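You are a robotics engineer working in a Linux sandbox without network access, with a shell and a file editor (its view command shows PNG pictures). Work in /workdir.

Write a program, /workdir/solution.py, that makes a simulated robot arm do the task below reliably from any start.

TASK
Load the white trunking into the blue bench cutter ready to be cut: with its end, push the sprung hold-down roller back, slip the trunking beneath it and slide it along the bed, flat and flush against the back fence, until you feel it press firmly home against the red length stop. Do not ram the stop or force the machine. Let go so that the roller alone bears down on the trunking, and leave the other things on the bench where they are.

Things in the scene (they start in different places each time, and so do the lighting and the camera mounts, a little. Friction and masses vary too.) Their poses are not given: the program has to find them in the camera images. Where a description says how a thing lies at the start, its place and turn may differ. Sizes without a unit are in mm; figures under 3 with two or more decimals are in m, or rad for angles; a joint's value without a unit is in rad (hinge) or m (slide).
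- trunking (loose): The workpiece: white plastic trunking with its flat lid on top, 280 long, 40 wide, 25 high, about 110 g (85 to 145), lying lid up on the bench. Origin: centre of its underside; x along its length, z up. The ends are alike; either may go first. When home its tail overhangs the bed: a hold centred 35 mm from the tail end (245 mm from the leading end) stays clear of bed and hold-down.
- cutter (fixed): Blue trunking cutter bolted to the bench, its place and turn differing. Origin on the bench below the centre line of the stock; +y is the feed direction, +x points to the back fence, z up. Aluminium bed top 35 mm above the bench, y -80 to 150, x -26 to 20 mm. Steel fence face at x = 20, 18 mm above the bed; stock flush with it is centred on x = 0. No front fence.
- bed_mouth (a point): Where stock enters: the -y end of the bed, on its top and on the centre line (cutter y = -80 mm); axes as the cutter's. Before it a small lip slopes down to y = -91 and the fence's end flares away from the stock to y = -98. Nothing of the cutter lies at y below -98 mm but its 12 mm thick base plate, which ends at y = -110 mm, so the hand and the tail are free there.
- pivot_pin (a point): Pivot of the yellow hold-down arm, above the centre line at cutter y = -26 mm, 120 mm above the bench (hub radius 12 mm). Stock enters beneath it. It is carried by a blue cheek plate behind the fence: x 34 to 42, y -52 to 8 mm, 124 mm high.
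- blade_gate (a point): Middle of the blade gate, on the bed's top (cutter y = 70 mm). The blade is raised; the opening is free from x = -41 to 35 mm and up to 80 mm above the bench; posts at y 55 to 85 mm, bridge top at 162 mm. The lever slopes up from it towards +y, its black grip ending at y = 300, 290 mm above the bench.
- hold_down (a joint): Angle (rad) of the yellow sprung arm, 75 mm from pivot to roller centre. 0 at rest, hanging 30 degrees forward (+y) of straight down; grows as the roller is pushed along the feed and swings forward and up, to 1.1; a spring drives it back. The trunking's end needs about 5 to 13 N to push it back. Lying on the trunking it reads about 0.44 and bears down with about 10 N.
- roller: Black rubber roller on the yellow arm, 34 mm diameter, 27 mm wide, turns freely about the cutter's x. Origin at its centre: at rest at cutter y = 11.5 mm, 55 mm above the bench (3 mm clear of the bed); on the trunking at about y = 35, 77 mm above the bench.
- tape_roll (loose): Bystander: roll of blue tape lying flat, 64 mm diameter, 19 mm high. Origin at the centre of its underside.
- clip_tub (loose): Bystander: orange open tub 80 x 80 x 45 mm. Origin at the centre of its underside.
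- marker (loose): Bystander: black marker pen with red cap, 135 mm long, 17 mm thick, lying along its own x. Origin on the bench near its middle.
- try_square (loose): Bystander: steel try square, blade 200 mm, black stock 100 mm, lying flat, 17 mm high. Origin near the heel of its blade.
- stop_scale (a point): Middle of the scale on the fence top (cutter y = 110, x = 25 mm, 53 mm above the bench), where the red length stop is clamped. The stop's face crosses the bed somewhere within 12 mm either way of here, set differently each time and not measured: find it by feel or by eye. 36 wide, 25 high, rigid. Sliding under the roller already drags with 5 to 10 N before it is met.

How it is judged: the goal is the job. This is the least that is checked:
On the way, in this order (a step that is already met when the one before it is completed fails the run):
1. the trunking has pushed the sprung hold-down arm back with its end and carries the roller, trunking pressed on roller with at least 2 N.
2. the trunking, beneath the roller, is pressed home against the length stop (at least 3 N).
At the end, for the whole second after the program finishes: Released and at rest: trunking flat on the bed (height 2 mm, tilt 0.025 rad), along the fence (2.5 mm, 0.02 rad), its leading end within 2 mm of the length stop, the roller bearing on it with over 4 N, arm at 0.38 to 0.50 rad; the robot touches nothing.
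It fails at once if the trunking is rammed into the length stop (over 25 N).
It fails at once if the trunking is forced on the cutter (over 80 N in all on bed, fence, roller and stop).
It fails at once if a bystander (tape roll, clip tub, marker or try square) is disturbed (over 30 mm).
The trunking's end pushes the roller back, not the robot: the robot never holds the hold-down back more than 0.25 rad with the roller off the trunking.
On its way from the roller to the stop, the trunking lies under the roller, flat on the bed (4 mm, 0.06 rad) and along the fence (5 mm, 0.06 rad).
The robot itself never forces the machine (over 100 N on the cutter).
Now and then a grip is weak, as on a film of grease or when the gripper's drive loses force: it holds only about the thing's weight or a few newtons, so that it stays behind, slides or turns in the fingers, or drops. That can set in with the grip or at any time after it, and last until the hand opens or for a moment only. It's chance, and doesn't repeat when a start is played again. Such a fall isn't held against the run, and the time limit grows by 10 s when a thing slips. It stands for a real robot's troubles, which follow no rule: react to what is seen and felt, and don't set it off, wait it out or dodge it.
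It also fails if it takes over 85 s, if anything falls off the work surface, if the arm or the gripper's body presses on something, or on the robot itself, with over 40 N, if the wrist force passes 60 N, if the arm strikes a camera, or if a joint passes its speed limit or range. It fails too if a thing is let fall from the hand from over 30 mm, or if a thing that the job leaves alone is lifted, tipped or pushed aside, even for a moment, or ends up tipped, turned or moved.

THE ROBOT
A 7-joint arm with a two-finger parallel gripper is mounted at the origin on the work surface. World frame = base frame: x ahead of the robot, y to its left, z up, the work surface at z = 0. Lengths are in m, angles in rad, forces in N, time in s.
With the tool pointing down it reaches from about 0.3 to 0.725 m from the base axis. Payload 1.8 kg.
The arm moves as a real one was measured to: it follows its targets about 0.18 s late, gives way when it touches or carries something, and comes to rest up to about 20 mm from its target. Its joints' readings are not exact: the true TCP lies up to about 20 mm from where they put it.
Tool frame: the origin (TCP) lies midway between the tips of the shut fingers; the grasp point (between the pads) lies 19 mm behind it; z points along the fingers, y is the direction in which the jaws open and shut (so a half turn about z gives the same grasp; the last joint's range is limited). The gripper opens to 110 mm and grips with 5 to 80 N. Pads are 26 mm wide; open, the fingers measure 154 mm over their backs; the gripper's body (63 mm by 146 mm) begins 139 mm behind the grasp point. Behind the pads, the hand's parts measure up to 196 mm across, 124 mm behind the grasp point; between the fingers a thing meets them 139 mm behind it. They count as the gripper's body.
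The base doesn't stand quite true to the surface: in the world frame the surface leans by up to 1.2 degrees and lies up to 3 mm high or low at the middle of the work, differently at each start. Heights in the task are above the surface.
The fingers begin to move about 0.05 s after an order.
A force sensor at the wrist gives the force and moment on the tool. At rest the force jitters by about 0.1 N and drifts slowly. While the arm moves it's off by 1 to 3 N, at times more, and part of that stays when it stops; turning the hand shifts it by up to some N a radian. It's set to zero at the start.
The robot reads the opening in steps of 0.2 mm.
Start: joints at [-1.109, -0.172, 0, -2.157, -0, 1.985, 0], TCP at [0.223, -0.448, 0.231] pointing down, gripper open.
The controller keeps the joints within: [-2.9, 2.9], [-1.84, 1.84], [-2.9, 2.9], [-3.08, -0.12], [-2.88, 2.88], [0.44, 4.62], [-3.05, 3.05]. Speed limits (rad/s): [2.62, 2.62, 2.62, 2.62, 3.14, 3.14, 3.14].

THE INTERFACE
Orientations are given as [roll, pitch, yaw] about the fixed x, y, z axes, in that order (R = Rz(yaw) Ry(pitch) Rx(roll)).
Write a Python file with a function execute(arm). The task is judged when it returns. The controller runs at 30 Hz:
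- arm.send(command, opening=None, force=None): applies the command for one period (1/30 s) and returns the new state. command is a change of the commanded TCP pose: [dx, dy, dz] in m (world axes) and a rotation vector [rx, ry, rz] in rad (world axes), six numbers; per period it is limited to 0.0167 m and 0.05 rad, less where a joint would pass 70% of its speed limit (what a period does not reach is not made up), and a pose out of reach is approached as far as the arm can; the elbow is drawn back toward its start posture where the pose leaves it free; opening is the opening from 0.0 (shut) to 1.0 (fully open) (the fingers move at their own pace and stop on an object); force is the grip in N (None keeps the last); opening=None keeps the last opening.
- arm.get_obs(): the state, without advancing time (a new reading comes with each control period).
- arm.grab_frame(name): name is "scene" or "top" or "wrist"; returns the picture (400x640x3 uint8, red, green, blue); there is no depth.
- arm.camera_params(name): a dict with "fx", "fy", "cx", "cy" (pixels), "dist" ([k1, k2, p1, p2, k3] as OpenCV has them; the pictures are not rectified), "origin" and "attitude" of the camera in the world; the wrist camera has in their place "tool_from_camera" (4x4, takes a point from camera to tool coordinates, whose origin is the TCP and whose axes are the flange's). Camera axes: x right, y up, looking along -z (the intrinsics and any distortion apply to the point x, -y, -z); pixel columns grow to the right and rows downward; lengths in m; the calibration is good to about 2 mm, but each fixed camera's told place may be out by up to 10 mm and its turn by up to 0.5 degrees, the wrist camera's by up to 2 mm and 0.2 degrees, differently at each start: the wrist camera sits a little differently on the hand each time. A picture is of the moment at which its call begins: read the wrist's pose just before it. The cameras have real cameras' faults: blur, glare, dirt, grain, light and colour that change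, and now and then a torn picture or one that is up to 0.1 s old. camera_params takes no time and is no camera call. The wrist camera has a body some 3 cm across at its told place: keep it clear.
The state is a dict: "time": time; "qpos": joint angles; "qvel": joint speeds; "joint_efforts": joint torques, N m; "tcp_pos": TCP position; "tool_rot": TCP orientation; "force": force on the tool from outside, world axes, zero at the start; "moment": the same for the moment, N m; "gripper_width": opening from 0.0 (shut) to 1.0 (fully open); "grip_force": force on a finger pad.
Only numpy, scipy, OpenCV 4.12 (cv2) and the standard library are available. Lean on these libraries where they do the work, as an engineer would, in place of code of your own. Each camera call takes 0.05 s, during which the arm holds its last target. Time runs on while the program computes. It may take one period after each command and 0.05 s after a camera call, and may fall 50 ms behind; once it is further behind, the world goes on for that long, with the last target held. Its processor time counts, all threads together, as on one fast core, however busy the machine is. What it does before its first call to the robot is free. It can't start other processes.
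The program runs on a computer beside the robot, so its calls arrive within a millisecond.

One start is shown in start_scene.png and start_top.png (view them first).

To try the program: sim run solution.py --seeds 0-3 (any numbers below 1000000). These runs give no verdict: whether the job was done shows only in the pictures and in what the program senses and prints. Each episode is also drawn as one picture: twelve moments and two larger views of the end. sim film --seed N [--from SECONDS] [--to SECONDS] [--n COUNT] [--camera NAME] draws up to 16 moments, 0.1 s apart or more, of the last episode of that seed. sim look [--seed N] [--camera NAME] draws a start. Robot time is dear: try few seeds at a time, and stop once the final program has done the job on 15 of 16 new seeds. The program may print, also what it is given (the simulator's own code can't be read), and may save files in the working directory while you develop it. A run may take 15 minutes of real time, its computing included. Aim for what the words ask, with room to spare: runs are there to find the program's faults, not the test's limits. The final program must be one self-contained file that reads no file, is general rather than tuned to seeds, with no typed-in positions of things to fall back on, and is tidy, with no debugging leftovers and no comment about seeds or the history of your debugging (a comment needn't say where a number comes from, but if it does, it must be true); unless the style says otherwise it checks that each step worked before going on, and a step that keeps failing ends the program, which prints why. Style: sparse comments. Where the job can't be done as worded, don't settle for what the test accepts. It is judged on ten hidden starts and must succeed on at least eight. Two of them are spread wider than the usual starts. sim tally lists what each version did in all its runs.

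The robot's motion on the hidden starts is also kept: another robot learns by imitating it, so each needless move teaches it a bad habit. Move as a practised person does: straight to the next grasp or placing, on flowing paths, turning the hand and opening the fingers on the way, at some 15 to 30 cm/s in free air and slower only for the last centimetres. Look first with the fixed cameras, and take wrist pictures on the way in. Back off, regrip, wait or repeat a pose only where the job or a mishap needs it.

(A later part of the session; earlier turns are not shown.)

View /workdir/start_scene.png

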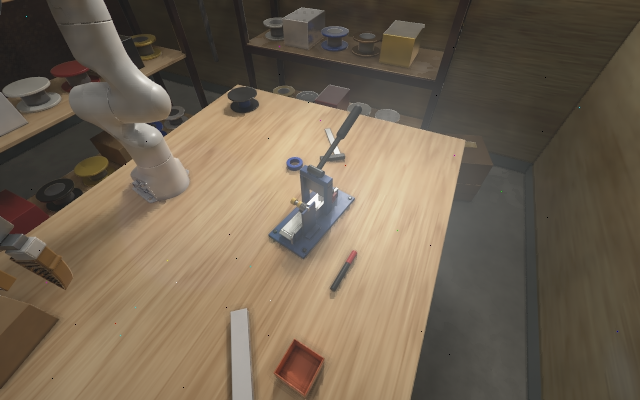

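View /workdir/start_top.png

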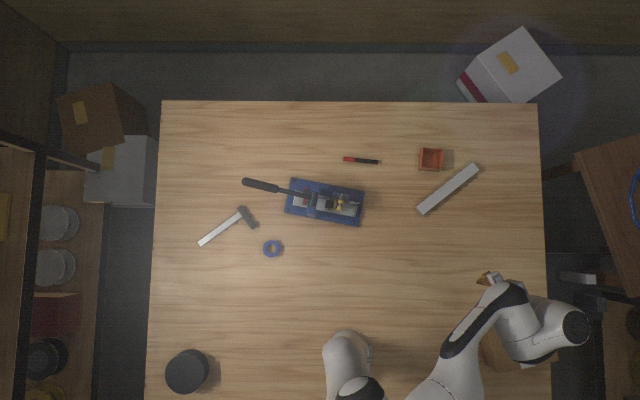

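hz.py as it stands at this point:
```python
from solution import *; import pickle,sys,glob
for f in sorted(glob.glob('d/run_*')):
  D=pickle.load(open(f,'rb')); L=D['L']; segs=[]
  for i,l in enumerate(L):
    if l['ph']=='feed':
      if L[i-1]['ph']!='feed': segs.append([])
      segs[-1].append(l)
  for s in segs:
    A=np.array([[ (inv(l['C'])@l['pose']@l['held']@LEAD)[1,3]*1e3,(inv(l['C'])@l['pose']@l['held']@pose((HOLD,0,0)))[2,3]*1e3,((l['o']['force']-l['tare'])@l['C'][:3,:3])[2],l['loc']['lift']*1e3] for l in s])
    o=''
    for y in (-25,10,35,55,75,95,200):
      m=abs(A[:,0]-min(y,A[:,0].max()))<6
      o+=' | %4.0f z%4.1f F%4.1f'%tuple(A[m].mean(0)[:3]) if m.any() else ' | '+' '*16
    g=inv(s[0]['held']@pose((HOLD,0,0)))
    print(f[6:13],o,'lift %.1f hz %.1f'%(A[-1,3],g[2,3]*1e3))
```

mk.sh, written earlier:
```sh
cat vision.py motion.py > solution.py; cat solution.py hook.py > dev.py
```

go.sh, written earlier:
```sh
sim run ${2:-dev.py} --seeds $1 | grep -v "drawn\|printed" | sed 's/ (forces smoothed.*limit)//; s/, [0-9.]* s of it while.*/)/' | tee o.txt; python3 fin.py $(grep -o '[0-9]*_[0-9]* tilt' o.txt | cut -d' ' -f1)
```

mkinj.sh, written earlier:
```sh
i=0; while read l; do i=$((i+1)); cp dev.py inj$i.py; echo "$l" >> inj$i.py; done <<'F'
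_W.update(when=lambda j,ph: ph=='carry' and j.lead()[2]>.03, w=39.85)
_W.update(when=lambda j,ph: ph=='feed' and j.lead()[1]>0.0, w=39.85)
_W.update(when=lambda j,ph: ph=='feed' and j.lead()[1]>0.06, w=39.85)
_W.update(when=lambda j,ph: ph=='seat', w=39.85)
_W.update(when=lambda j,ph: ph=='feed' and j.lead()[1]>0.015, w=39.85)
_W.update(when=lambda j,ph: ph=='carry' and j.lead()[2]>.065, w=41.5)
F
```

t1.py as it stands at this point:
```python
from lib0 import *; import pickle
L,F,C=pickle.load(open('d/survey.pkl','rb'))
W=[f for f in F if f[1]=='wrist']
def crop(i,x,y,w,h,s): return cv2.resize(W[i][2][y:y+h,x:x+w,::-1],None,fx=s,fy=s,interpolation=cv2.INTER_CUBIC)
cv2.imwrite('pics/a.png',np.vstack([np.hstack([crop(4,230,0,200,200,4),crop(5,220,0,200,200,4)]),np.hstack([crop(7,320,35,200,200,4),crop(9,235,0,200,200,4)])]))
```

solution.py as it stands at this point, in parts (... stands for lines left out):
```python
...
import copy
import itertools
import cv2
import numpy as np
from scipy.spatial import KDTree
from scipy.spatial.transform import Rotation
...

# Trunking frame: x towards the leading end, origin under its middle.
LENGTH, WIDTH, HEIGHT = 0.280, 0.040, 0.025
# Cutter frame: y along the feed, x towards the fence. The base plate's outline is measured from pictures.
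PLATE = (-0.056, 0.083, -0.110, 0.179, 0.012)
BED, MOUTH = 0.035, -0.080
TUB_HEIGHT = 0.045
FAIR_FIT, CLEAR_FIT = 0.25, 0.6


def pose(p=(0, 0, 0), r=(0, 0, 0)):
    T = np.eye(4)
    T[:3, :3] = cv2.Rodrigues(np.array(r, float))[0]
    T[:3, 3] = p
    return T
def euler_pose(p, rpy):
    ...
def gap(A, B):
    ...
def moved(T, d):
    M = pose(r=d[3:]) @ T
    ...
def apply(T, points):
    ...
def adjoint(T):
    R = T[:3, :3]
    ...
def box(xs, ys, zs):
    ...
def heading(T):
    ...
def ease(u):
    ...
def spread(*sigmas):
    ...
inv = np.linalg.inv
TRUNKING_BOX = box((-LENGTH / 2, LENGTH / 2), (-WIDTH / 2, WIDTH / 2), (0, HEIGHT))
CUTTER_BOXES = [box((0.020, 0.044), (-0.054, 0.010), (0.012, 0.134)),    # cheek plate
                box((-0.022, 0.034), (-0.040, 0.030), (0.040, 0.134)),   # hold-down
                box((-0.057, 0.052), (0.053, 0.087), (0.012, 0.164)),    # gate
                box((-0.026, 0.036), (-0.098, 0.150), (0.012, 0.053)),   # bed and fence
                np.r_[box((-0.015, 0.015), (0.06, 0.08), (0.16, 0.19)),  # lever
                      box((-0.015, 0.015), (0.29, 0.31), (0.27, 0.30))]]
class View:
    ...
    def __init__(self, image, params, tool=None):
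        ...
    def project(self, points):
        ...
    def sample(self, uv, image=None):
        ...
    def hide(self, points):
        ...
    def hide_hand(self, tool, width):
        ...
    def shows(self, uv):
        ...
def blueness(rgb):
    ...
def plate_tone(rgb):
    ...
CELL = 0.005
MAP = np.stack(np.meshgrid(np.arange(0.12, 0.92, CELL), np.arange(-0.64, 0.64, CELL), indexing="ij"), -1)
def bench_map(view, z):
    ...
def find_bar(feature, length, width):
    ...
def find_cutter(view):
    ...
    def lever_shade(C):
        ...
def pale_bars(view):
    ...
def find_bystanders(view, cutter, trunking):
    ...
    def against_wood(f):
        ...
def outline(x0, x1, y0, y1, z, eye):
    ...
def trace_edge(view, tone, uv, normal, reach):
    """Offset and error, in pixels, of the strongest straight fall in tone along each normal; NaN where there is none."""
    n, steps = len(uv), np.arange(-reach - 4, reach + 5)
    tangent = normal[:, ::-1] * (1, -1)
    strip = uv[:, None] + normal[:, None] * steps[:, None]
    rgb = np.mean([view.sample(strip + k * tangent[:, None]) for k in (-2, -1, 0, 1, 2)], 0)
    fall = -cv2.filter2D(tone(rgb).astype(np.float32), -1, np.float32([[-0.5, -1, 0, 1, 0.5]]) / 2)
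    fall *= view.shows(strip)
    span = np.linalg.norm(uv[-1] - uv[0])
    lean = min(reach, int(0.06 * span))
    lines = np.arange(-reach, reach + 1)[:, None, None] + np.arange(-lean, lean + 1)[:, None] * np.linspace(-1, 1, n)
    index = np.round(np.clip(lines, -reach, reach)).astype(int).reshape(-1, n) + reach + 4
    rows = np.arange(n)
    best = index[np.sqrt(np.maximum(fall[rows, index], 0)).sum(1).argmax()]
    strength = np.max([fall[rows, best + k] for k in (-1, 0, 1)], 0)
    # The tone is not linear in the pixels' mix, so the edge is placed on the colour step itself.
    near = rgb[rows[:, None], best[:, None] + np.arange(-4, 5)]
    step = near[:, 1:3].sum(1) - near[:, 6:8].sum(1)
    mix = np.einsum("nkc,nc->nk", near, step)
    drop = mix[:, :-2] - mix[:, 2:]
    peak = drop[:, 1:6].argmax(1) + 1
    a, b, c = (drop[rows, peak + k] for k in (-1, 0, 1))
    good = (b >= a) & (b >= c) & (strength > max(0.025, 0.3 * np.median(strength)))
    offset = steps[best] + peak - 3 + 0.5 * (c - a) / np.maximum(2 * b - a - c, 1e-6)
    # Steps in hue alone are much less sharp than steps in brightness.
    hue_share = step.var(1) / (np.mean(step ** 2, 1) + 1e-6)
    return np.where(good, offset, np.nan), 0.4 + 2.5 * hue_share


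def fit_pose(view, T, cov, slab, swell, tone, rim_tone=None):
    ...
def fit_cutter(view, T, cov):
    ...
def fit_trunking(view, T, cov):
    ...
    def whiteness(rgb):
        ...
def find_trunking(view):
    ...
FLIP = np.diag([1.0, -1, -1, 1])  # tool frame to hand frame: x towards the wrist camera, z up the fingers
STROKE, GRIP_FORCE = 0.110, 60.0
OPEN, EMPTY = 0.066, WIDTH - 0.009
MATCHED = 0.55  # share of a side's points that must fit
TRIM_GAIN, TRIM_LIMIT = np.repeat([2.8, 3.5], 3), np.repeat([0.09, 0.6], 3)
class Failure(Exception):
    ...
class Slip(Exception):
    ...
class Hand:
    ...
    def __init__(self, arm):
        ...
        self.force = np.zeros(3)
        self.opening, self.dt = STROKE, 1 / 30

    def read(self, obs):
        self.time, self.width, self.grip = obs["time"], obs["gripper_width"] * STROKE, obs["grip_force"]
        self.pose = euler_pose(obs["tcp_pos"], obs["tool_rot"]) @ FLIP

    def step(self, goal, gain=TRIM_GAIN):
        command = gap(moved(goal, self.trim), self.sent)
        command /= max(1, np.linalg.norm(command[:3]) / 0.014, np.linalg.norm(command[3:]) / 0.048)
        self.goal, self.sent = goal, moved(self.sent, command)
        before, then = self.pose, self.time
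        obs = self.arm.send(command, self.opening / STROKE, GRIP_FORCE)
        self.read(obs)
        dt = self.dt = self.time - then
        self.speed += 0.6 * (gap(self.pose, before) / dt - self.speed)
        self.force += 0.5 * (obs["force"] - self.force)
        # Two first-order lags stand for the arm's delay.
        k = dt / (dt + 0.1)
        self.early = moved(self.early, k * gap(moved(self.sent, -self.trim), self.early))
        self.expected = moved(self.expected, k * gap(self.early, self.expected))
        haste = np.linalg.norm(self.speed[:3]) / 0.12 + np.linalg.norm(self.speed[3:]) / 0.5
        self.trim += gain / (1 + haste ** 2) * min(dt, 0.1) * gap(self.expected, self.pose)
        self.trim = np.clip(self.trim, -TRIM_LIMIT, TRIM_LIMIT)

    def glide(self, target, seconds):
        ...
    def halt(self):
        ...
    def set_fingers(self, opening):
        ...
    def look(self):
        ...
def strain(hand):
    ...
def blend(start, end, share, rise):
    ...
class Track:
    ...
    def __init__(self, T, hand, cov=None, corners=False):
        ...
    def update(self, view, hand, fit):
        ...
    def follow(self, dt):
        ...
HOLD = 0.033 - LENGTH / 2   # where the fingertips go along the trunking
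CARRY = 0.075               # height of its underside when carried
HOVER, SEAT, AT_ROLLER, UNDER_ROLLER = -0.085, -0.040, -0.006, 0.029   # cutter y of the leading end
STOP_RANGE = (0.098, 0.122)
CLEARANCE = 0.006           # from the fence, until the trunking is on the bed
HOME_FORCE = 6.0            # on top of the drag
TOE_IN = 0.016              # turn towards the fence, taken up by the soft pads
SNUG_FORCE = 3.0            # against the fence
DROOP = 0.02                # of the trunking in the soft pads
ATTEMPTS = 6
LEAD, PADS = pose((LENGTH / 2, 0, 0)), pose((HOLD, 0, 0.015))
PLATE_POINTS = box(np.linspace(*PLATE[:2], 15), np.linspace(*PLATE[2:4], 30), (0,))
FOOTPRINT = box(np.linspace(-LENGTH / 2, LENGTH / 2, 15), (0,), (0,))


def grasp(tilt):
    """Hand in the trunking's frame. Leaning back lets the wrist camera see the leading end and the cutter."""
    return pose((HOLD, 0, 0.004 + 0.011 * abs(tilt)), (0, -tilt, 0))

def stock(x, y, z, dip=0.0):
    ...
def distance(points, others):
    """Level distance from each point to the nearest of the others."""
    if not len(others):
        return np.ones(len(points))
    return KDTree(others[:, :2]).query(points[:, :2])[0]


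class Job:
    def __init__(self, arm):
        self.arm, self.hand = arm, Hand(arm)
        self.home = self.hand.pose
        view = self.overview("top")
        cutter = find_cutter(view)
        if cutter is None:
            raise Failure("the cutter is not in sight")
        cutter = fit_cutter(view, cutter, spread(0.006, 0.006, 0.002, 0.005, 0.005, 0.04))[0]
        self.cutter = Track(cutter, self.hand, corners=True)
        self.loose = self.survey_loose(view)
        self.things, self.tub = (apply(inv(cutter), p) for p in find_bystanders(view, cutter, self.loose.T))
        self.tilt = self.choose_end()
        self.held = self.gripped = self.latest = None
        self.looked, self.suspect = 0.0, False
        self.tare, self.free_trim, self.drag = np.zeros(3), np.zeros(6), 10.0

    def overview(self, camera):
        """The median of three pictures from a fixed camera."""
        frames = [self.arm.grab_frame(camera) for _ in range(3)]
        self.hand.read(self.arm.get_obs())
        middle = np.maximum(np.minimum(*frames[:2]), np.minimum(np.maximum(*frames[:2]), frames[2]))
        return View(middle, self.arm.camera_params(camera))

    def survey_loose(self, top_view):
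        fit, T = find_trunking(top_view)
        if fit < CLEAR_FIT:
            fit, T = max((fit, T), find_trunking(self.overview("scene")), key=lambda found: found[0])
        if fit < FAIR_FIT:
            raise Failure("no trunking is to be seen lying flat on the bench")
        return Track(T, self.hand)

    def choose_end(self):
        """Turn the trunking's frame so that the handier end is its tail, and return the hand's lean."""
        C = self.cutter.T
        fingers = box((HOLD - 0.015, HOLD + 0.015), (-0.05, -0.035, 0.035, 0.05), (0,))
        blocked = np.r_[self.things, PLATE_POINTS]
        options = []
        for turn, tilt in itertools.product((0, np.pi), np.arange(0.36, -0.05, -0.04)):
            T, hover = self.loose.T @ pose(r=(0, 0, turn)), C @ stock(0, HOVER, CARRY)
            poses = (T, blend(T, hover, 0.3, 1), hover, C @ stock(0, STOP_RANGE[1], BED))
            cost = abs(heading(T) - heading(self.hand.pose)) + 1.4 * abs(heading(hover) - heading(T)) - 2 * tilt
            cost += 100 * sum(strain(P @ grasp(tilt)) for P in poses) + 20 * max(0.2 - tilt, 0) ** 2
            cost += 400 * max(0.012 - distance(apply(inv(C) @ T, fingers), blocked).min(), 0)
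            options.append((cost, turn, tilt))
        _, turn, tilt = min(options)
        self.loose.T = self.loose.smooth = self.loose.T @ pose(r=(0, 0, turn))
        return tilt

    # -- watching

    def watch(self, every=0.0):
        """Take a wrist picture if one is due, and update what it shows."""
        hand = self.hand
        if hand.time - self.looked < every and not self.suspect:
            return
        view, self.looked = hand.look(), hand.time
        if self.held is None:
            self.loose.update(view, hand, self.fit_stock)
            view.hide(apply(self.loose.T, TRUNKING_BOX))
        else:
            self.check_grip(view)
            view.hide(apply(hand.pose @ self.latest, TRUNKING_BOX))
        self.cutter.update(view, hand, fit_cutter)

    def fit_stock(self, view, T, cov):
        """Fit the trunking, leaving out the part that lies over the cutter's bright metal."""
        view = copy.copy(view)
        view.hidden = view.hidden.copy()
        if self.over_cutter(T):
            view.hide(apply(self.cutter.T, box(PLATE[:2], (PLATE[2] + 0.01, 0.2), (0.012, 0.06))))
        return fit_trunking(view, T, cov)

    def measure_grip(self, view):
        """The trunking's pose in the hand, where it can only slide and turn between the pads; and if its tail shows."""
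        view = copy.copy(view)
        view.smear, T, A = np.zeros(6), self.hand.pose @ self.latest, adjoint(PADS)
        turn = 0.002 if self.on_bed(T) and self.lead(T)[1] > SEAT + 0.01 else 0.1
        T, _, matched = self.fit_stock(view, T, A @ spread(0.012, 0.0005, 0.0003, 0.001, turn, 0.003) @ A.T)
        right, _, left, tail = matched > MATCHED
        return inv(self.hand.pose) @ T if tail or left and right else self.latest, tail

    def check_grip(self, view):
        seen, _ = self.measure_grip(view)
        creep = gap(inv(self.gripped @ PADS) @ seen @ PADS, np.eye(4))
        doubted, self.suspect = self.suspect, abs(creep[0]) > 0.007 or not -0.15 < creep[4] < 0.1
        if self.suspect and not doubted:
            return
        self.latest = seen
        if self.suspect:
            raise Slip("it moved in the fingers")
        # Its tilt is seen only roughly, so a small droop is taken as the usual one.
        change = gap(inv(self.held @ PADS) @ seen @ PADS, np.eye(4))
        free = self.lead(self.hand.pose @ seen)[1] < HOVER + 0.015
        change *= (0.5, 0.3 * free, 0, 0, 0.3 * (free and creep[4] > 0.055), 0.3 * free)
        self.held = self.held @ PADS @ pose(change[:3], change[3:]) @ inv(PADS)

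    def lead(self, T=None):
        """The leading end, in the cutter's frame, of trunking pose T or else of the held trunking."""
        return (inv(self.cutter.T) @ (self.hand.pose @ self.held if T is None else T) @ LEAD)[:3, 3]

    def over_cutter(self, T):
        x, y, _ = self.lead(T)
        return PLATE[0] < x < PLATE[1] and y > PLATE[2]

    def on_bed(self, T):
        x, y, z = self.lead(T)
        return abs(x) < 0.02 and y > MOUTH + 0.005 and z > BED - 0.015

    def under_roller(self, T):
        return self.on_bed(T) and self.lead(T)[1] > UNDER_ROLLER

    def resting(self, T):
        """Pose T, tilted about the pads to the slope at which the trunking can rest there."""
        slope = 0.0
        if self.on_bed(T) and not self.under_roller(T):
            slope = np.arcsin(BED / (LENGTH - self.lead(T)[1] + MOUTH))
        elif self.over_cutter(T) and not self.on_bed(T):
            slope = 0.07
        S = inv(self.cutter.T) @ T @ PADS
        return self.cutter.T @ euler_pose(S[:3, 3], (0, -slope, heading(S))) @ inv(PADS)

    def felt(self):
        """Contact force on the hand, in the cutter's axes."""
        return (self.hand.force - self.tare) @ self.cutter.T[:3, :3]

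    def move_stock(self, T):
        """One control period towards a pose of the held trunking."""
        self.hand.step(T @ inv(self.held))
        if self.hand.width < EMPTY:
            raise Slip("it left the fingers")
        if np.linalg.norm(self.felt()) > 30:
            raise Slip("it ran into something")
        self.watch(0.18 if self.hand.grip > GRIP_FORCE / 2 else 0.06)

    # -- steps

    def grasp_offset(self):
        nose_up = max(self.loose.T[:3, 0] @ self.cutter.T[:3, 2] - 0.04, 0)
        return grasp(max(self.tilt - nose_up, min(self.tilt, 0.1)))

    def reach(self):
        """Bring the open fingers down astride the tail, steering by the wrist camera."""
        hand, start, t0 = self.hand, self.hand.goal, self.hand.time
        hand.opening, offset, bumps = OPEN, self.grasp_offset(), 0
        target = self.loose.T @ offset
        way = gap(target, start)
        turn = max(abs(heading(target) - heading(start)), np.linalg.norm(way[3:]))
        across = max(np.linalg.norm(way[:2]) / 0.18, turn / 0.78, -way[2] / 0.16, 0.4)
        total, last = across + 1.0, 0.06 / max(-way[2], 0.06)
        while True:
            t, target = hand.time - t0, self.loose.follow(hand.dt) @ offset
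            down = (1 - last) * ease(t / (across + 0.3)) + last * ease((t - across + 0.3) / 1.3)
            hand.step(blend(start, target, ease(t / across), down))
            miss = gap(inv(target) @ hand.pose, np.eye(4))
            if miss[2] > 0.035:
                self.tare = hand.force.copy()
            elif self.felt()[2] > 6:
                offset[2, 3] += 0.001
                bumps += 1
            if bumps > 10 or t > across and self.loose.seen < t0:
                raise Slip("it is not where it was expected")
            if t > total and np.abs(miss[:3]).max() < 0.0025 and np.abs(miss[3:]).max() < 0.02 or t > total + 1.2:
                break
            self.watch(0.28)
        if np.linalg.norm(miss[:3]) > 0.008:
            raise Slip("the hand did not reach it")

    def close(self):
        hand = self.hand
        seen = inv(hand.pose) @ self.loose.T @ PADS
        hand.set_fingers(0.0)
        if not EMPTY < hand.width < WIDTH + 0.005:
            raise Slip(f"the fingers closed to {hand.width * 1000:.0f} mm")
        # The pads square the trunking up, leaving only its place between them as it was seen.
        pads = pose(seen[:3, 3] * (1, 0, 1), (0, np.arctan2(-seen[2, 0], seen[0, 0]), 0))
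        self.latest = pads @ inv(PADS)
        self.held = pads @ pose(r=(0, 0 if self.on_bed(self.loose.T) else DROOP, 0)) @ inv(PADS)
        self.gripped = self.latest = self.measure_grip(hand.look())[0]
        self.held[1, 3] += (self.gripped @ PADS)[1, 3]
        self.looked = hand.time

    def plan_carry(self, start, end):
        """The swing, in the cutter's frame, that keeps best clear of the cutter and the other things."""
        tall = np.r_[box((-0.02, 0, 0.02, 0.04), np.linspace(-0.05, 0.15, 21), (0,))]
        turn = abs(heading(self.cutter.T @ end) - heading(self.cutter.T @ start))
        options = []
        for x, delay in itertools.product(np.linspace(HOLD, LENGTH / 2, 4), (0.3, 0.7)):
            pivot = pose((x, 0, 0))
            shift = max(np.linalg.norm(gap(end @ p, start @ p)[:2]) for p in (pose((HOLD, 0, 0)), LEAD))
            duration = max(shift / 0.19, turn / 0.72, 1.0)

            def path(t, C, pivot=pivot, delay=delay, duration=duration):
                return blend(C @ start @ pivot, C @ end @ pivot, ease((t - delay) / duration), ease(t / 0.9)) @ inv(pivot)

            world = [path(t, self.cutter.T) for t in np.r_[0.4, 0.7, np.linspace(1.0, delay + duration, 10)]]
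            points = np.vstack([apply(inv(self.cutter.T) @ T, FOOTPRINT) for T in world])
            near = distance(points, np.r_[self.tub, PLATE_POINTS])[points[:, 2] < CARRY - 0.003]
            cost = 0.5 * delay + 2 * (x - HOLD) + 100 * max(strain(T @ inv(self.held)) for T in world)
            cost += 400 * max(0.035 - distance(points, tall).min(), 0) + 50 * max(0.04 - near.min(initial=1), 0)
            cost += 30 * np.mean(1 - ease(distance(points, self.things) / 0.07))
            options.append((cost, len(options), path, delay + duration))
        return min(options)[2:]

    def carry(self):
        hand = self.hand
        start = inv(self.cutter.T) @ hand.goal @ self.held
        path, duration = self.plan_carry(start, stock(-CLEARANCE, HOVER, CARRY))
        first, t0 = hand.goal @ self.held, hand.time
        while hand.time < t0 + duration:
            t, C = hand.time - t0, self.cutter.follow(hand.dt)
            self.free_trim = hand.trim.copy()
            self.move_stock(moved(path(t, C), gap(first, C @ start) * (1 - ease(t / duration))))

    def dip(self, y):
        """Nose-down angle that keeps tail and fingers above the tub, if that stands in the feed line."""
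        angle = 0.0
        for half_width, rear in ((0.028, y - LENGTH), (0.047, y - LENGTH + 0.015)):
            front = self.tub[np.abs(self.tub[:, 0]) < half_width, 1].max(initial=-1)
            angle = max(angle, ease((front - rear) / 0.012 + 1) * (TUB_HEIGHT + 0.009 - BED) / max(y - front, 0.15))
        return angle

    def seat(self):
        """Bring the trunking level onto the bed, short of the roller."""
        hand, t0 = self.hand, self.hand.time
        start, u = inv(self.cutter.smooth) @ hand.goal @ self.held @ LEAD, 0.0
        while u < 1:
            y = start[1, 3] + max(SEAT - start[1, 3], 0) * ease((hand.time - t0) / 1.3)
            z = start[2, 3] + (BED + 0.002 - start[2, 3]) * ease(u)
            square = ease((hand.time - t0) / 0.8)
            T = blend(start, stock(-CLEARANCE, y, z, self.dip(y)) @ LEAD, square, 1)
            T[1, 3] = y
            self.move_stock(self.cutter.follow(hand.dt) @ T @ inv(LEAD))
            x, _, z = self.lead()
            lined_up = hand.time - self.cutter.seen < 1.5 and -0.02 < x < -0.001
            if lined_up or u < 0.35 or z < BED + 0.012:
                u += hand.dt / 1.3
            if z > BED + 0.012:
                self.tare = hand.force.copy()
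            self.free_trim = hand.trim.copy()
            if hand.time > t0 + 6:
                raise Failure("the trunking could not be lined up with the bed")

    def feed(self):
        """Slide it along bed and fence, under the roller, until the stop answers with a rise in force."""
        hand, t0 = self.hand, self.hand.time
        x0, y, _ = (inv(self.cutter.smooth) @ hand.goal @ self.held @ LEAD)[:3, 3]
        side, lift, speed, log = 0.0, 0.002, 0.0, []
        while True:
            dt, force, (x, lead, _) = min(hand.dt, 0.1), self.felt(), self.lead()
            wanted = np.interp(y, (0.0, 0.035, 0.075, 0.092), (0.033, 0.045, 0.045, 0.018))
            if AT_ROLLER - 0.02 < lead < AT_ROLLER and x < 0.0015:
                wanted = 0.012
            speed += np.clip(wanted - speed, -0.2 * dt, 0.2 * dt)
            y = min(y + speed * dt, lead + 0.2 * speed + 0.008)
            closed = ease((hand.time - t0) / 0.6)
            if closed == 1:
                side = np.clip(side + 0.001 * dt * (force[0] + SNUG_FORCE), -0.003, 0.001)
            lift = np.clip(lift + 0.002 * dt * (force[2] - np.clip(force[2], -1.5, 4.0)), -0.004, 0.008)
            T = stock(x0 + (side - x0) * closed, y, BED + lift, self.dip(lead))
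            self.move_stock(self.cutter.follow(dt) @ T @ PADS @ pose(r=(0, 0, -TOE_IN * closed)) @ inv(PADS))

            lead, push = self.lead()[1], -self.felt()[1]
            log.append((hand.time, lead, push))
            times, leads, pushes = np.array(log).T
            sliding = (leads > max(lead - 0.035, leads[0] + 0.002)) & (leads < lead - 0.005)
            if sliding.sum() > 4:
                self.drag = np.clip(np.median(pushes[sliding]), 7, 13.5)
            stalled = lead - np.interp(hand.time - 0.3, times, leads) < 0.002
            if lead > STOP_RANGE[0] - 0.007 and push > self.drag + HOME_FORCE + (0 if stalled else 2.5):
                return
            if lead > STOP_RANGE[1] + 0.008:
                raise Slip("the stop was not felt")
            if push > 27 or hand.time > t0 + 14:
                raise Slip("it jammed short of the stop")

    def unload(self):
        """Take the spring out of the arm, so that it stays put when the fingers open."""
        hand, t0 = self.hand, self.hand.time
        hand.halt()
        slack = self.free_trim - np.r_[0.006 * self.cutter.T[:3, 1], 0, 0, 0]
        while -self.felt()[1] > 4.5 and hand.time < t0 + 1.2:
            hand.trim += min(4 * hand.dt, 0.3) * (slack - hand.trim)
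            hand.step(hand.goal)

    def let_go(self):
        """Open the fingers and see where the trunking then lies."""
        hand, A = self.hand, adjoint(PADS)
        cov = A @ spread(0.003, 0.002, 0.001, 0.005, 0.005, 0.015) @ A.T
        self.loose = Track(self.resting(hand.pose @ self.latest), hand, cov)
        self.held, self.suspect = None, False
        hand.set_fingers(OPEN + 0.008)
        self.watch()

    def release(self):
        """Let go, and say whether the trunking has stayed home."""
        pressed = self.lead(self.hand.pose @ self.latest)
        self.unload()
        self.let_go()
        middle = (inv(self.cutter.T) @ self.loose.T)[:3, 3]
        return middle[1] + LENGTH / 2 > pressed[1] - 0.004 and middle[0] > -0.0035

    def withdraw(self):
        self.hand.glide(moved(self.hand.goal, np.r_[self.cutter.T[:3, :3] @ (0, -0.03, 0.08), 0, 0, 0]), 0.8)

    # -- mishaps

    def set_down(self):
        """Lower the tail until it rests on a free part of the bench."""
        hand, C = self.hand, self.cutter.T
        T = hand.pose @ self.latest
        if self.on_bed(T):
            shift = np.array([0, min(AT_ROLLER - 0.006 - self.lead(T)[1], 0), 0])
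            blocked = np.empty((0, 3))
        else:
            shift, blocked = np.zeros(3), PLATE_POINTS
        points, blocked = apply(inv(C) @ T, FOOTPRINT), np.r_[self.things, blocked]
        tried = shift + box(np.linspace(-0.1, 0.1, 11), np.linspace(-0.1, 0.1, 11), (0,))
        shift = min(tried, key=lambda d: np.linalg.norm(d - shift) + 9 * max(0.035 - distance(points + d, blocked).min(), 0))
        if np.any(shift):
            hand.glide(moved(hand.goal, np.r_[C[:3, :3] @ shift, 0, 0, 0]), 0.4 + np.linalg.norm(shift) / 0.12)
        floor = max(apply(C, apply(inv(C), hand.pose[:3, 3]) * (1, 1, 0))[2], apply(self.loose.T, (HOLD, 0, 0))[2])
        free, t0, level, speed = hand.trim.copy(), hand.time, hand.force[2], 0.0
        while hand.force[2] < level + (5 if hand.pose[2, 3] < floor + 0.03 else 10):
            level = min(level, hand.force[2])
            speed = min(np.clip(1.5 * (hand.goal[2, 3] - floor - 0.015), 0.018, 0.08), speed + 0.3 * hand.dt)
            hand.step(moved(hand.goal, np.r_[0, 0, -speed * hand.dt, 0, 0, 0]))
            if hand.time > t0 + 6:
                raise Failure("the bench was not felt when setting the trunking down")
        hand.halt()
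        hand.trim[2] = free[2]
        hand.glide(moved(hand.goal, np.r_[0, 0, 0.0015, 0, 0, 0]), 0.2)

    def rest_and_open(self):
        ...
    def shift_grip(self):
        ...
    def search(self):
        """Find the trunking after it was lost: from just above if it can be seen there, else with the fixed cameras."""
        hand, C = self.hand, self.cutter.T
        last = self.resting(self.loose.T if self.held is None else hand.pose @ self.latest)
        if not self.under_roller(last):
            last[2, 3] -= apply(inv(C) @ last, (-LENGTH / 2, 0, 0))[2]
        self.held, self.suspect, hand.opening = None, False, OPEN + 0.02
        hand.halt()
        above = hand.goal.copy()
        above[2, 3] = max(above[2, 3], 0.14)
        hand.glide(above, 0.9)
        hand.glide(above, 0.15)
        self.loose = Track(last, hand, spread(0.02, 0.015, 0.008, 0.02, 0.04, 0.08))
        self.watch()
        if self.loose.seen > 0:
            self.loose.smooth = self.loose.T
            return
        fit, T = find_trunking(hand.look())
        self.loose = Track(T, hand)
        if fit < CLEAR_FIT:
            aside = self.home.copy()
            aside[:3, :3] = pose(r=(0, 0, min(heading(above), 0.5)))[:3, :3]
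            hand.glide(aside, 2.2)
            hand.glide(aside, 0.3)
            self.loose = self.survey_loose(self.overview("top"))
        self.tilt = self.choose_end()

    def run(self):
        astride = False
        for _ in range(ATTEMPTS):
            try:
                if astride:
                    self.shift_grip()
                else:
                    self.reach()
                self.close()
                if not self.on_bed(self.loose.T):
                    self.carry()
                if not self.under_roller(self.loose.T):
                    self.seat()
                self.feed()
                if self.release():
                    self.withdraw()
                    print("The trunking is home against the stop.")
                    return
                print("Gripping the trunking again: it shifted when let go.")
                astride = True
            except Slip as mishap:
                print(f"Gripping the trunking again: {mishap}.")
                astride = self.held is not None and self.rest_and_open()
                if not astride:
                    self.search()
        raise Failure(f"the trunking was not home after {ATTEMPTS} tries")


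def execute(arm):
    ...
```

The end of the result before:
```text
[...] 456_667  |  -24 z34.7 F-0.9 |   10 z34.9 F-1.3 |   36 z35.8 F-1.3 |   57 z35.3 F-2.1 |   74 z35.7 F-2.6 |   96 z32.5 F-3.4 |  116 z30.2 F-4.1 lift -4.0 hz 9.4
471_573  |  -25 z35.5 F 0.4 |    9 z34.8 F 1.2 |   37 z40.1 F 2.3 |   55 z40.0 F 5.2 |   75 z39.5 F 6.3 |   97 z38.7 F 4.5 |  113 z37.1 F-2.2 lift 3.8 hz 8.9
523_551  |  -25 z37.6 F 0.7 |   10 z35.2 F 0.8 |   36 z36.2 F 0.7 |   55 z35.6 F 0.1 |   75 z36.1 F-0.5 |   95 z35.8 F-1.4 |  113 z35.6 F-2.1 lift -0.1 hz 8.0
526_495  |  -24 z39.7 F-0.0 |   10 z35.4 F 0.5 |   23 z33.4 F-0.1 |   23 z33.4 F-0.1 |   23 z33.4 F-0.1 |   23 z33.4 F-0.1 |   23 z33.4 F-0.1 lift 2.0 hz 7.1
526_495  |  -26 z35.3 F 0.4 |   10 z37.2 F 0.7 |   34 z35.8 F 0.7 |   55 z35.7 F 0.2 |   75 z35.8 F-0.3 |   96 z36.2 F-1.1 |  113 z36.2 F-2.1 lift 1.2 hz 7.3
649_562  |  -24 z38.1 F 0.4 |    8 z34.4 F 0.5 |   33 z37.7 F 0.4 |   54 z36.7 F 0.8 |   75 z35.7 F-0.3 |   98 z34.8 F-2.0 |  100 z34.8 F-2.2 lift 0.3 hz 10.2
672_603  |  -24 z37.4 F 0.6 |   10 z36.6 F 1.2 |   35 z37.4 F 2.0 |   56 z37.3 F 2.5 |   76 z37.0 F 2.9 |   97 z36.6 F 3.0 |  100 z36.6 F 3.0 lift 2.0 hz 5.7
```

```bash
cd /workdir && python3 - <<'E'
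s=open('motion.py').read()
def rep(a,b):
    global s
    assert s.count(a)==1,a
    s=s.replace(a,b)
rep('''    def felt(self):''','''    def settled(self, T):
        """Pose T, let down onto what lies beneath it."""
        T = self.resting(T)
        T[2, 3] += BED * self.under_roller(T) - apply(inv(self.cutter.T) @ T, (-LENGTH / 2, 0, 0))[2]
        return T

    def felt(self):''')
rep('''        seen = inv(hand.pose) @ self.loose.T @ PADS
''','''        if self.on_bed(self.loose.T):
            # It cannot lie lower than bed and bench allow.
            self.loose.T[2, 3] += max(gap(self.settled(self.loose.T) @ PADS, self.loose.T @ PADS)[2], 0)
        seen = inv(hand.pose) @ self.loose.T @ PADS
''')
rep('''        while hand.force[2] < level + (5 if hand.pose[2, 3] < floor + 0.03 else 10):''','''        while hand.width > EMPTY and hand.force[2] < level + (5 if hand.pose[2, 3] < floor + 0.03 else 10):''')
a=s.index("        hand, C = self.hand, self.cutter.T\n        last = "); b=s.index("    def run(")
s=s[:a]+'''        hand = self.hand
        last = self.loose.T if self.held is None else hand.pose @ self.latest
        self.held, self.suspect, hand.opening = None, False, OPEN + 0.02
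        # The roller can have pushed it back.
        recoils = (0.0, 0.04, 0.08, 0.12) if self.on_bed(last) else (0.0,)
        hand.halt()
        above = moved(hand.goal, np.r_[-np.mean(recoils) * last[:3, 0], 0, 0, 0])
        above[2, 3] = max(above[2, 3], 0.14)
        hand.glide(above, 0.9)
        hand.glide(above, 0.15)
        view = hand.look()
        for recoil in recoils:
            guess = self.settled(last @ pose((-recoil, 0, 0)))
            self.loose = Track(guess, hand, spread(0.02, 0.015, 0.008, 0.02, 0.04, 0.08))
            self.loose.update(view, hand, self.fit_stock)
            if self.loose.seen > 0:
                self.loose.smooth = self.loose.T
                return
        fit, T = find_trunking(view)
        if fit < CLEAR_FIT:
            aside = self.home.copy()
            aside[:3, :3] = pose(r=(0, 0, min(heading(above), 0.5)))[:3, :3]
            hand.glide(aside, 2.2)
            hand.glide(aside, 0.3)
            T = self.survey_loose(self.overview("top"))
        T, self.tilt = self.choose_end(T)
        self.loose = Track(self.settled(pose((0, 0, BED)) @ T) if self.over_cutter(T) else T, hand)

'''+s[b:]
rep('''        return Track(T, self.hand)

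    def choose_end(self):
        """Turn the trunking's frame so that the handier end is its tail, and return the hand's lean."""''','''        return T

    def choose_end(self, found):
        """The trunking's pose with the handier end as its tail, and the hand's lean."""''')
rep("T, hover = self.loose.T @ pose(r=(0, 0, turn))","T, hover = found @ pose(r=(0, 0, turn))")
rep('''        self.loose.T = self.loose.smooth = self.loose.T @ pose(r=(0, 0, turn))
        return tilt''','''        return found @ pose(r=(0, 0, turn)), tilt''')
rep('''        self.loose = self.survey_loose(view)
        self.things, self.tub = (apply(inv(cutter), p) for p in find_bystanders(view, cutter, self.loose.T))
        self.tilt = self.choose_end()
''','''        trunking = self.survey_loose(view)
        self.things, self.tub = (apply(inv(cutter), p) for p in find_bystanders(view, cutter, trunking))
        trunking, self.tilt = self.choose_end(trunking)
        self.loose = Track(trunking, self.hand)
''')
rep("-1.5, 4.0)), -0.004, 0.008)","-1.5, 4.0)), -0.008, 0.008)")
open('motion.py','w').write(s)
E
sh mk.sh; sh mkinj.sh; rm d/run_*; for p in "5 41" "6 42" "2 44"; do set -- $p; sh go.sh $2 inj$1.py; cp pics/a.png pics/e$1.png; done; python3 hz.py; python3 -c "
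import cv2,numpy as np; cv2.imwrite('pics/a.png',np.hstack([cv2.imread(f'pics/e{i}.png') for i in (5,6,2)]))"
```

View /workdir/pics/a.png

```text
seed 41: ran (26.42 s)
  peaks: {'wrist_N': 20.92, 'joint_speed': 0.47}
    inject at 10.84 [ 3. 16. 33.]
    Gripping the trunking again: it moved in the fingers.
    The trunking is home against the stop.
    456_667 tilt 0.36 reach@0.3 close@5.1 carry@5.3 seat@6.6 feed@7.9 unload@11.1 search@11.4 reach@12.5 close@14.4 seat@14.7 feed@16.0 unload@22.6 let_go@23.0 withdraw@23.3
1 run
456_667 lead [ -0.5 117.7] mid x -0.5 yaw -0 | pressed y 117.5 push end 19.6 drag 13.3 padx [-1.5  2. ] padz [34.8 37. ] Fx -3.4 Fz -2.8..2.4 v90 35 T 24.1
seed 42: ran (21.18 s)
  peaks: {'wrist_N': 18.87, 'joint_speed': 0.47}
    inject at 4.47 [ 180. -225.   70.]
    Gripping the trunking again: it moved in the fingers.
    The trunking is home against the stop.
    545_532 tilt 0.36 reach@0.3 close@3.3 carry@3.5 set_down@4.9 search@5.4 reach@6.5 close@8.3 carry@8.6 seat@10.1 feed@11.7 unload@17.4 let_go@17.8 withdraw@18.2
1 run
545_532 lead [ 0.4 99.3] mid x 0.1 yaw -2 | pressed y 99.6 push end 17.7 drag 11.0 padx [-0.2  1.3] padz [37.4 41. ] Fx -4.4 Fz 2.0..7.2 v90 30 T 18.9
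seed 44: ran (23.84 s)
  peaks: {'wrist_N': 16.07, 'joint_speed': 0.46}
    inject at 9.88 [ 5.  1. 32.]
    Gripping the trunking again: it moved in the fingers.
    The trunking is home against the stop.
    540_603 tilt 0.36 reach@0.3 close@4.7 carry@5.0 seat@6.4 feed@7.7 set_down@10.3 search@11.0 reach@12.1 close@14.0 seat@14.3 feed@15.6 unload@20.1 let_go@20.4 withdraw@20.9
1 run
540_603 lead [  0.5 101.3] mid x -1.0 yaw -11 | pressed y 100.9 push end 13.5 drag 5.7 padx [-2.   2.1] padz [32.  35.4] Fx -4.7 Fz -3.0..4.0 v90 20 T 21.6
456_667  |  -25 z35.9 F 0.0 |   11 z34.9 F 0.7 |   28 z37.0 F 1.1 |   28 z37.0 F 1.1 |   28 z37.0 F 1.1 |   28 z37.0 F 1.1 |   28 z37.0 F 1.1 lift 2.0 hz 5.0
456_667  |  -25 z37.8 F 0.5 |   10 z35.8 F 1.0 |   38 z35.9 F 0.9 |   57 z35.8 F 0.6 |   74 z35.7 F 0.3 |   95 z35.2 F-0.8 |  116 z35.7 F-2.3 lift 0.3 hz 8.9
540_603  |  -25 z36.9 F 0.2 |   10 z33.9 F 0.7 |   25 z32.3 F-0.2 |   25 z32.3 F-0.2 |   25 z32.3 F-0.2 |   25 z32.3 F-0.2 |   25 z32.3 F-0.2 lift 2.0 hz 9.5
540_603  |                  |   11 z35.3 F-0.2 |   36 z33.2 F 0.7 |   55 z33.8 F-0.2 |   75 z34.5 F-1.5 |   98 z34.9 F-2.6 |  100 z34.8 F-2.8 lift -1.3 hz 7.0
545_532  |  -24 z37.7 F 0.6 |   10 z35.2 F 2.6 |   33 z40.9 F 4.9 |   57 z40.9 F 6.0 |   74 z40.6 F 6.8 |   98 z40.4 F 4.2 |   99 z40.4 F 3.9 lift 8.0 hz 9.4
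```

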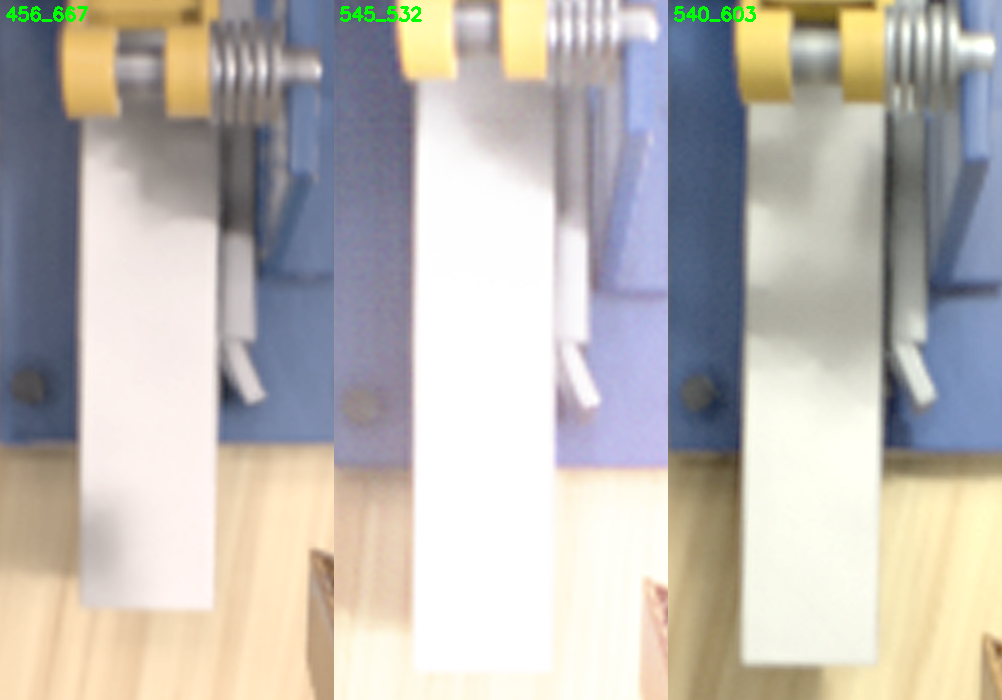

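```bash
cd /workdir && python3 - <<'E'
s=open('motion.py').read()
def rep(a,b):
    global s
    assert s.count(a)==1,a
    s=s.replace(a,b)
rep('''        hand.set_fingers(OPEN + 0.008)
        self.watch()
''','''        hand.set_fingers(OPEN + 0.008)
        for _ in range(3):
            if self.loose.seen < 0:
                self.watch()
''')
rep("OPEN + 0.02","OPEN + 0.012")
rep('''                return
            if lead > STOP_RANGE[1]''','''                return push
            if lead > STOP_RANGE[1]''')
rep('''                self.feed()
                if self.release():
                    self.withdraw()
                    print("The trunking is home against the stop.")
                    return
''','''                push = self.feed()
                if self.release():
                    self.withdraw()
                    self.report(push)
                    return
''')
rep('''    # -- mishaps
''','''    def report(self, push):
        print(f"The trunking was pressed home with {push:.0f} N.")
        if self.loose.seen < 0:
            print("The wrist camera could not confirm that it stayed there.")
            return
        S = inv(self.cutter.T) @ self.loose.T
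        print(f"It lies with its end at {self.lead(self.loose.T)[1] * 1000:.0f} mm, {-S[0, 3] * 1000:.1f} mm off "
              f"the fence and turned by {heading(S) - np.pi / 2:.3f} rad.")

    # -- mishaps
''')
rep('''        tall = np.r_[box((-0.02, 0, 0.02, 0.04), np.linspace(-0.05, 0.15, 21), (0,))]
''','')
rep("distance(points, tall)","distance(points, TALL_POINTS)")
rep("FOOTPRINT = ","TALL_POINTS = box((-0.02, 0, 0.02, 0.04), np.linspace(-0.05, 0.15, 21), (0,))\nFOOTPRINT = ")
rep('''                return blend(C @ start @ pivot, C @ end @ pivot, ease((t - delay) / duration), ease(t / 0.9)) @ inv(pivot)
''','''                share = ease((t - delay) / duration)
                return blend(C @ start @ pivot, C @ end @ pivot, share, ease(t / 0.9)) @ inv(pivot)
''')
rep('''        shift = min(tried, key=lambda d: np.linalg.norm(d - shift) + 9 * max(0.035 - distance(points + d, blocked).min(), 0))
''','''        crowding = [max(0.035 - distance(points + d, blocked).min(), 0) for d in tried]
        shift = tried[np.argmin(np.linalg.norm(tried - shift, axis=1) + 9 * np.array(crowding))]
''')
rep('''"""The trunking's pose in the hand, where it can only slide and turn between the pads; and if its tail shows."""''','''"""The trunking's pose in the hand, where it can only slide and turn, and whether its tail shows."""''')
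rep('''"""Find the trunking after it was lost: from just above if it can be seen there, else with the fixed cameras."""''','''"""Find the lost trunking: from just above if it shows there, else with the fixed cameras."""''')
rep("        self.held = self.gripped = self.latest = None\n","        # The trunking in the hand: as steered by, as first gripped, and as last seen.\n        self.held = self.gripped = self.latest = None\n")
rep("    def step(self, goal, gain=TRIM_GAIN):\n","    def step(self, goal, gain=TRIM_GAIN):\n")
open('motion.py','w').write(s)
s=open('vision.py').read()
rep('''"""Offset and error, in pixels, of the strongest straight fall in tone along each normal; NaN where there is none."""''','''"""Offset (NaN if none) and error, in pixels, of the strongest straight fall in tone along each normal."""''')
rep("FAIR_FIT, CLEAR_FIT = 0.25, 0.6\n","FAIR_FIT, CLEAR_FIT = 0.25, 0.6  # scores of find_trunking\n")
open('vision.py','w').write(s)
E
sh mk.sh; awk 'length>120{print FNR": "length}' solution.py; python3 -m pyflakes solution.py; python3 - <<'E'
import re,ast
s=open('/workdir/solution.py').read()
names={n.id for n in ast.walk(ast.parse(s)) if isinstance(n,ast.Name)}|{n.name for n in ast.walk(ast.parse(s)) if isinstance(n,ast.FunctionDef)}|{n.attr for n in ast.walk(ast.parse(s)) if isinstance(n,ast.Attribute) and isinstance(n.ctx,ast.Store)}
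print([n for n in names if len(re.findall(r'\b'+n+r'\b',s))<2]); print(len(s.splitlines()))
E
sim run solution.py --seeds 100-103
```

```text
['list', 'execute', 'enumerate', 'zip']
944
seed 100: ran (15.94 s, 0.07 s of it while the program computed)
  peaks (forces smoothed over 0.04 s; joint_speed as a share of its limit): {'wrist_N': 16.73, 'joint_speed': 0.55}
  printed:
    The trunking was pressed home with 15 N.
    It lies with its end at 119 mm, -0.3 mm off the fence and turned by -0.004 rad.
seed 101: ran (17.47 s, 0.1 s of it while the program computed)
  peaks (forces smoothed over 0.04 s; joint_speed as a share of its limit): {'wrist_N': 14.78, 'joint_speed': 0.46}
  printed:
    The trunking was pressed home with 13 N.
    It lies with its end at 103 mm, 0.3 mm off the fence and turned by -0.010 rad.
seed 102: ran (18.89 s, 0.07 s of it while the program computed)
  peaks (forces smoothed over 0.04 s; joint_speed as a share of its limit): {'wrist_N': 15.48, 'joint_speed': 0.6}
  printed:
    The trunking was pressed home with 14 N.
    It lies with its end at 113 mm, 0.2 mm off the fence and turned by -0.007 rad.
seed 103: ran (19.05 s, 0.13 s of it while the program computed)
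  peaks (forces smoothed over 0.04 s; joint_speed as a share of its limit): {'wrist_N': 14.11, 'joint_speed': 0.54}
  printed:
    Gripping the trunking again: it is not where it was expected.
    The trunking was pressed home with 13 N.
    It lies with its end at 117 mm, 0.9 mm off the fence and turned by -0.010 rad.
seed 100 drawn, picture: /workdir/pics/film_49_100.png
seed 101 drawn, picture: /workdir/pics/film_49_101.png
seed 102 drawn, picture: /workdir/pics/film_49_102.png
seed 103 drawn, picture: /workdir/pics/film_49_103.png
4 run
```

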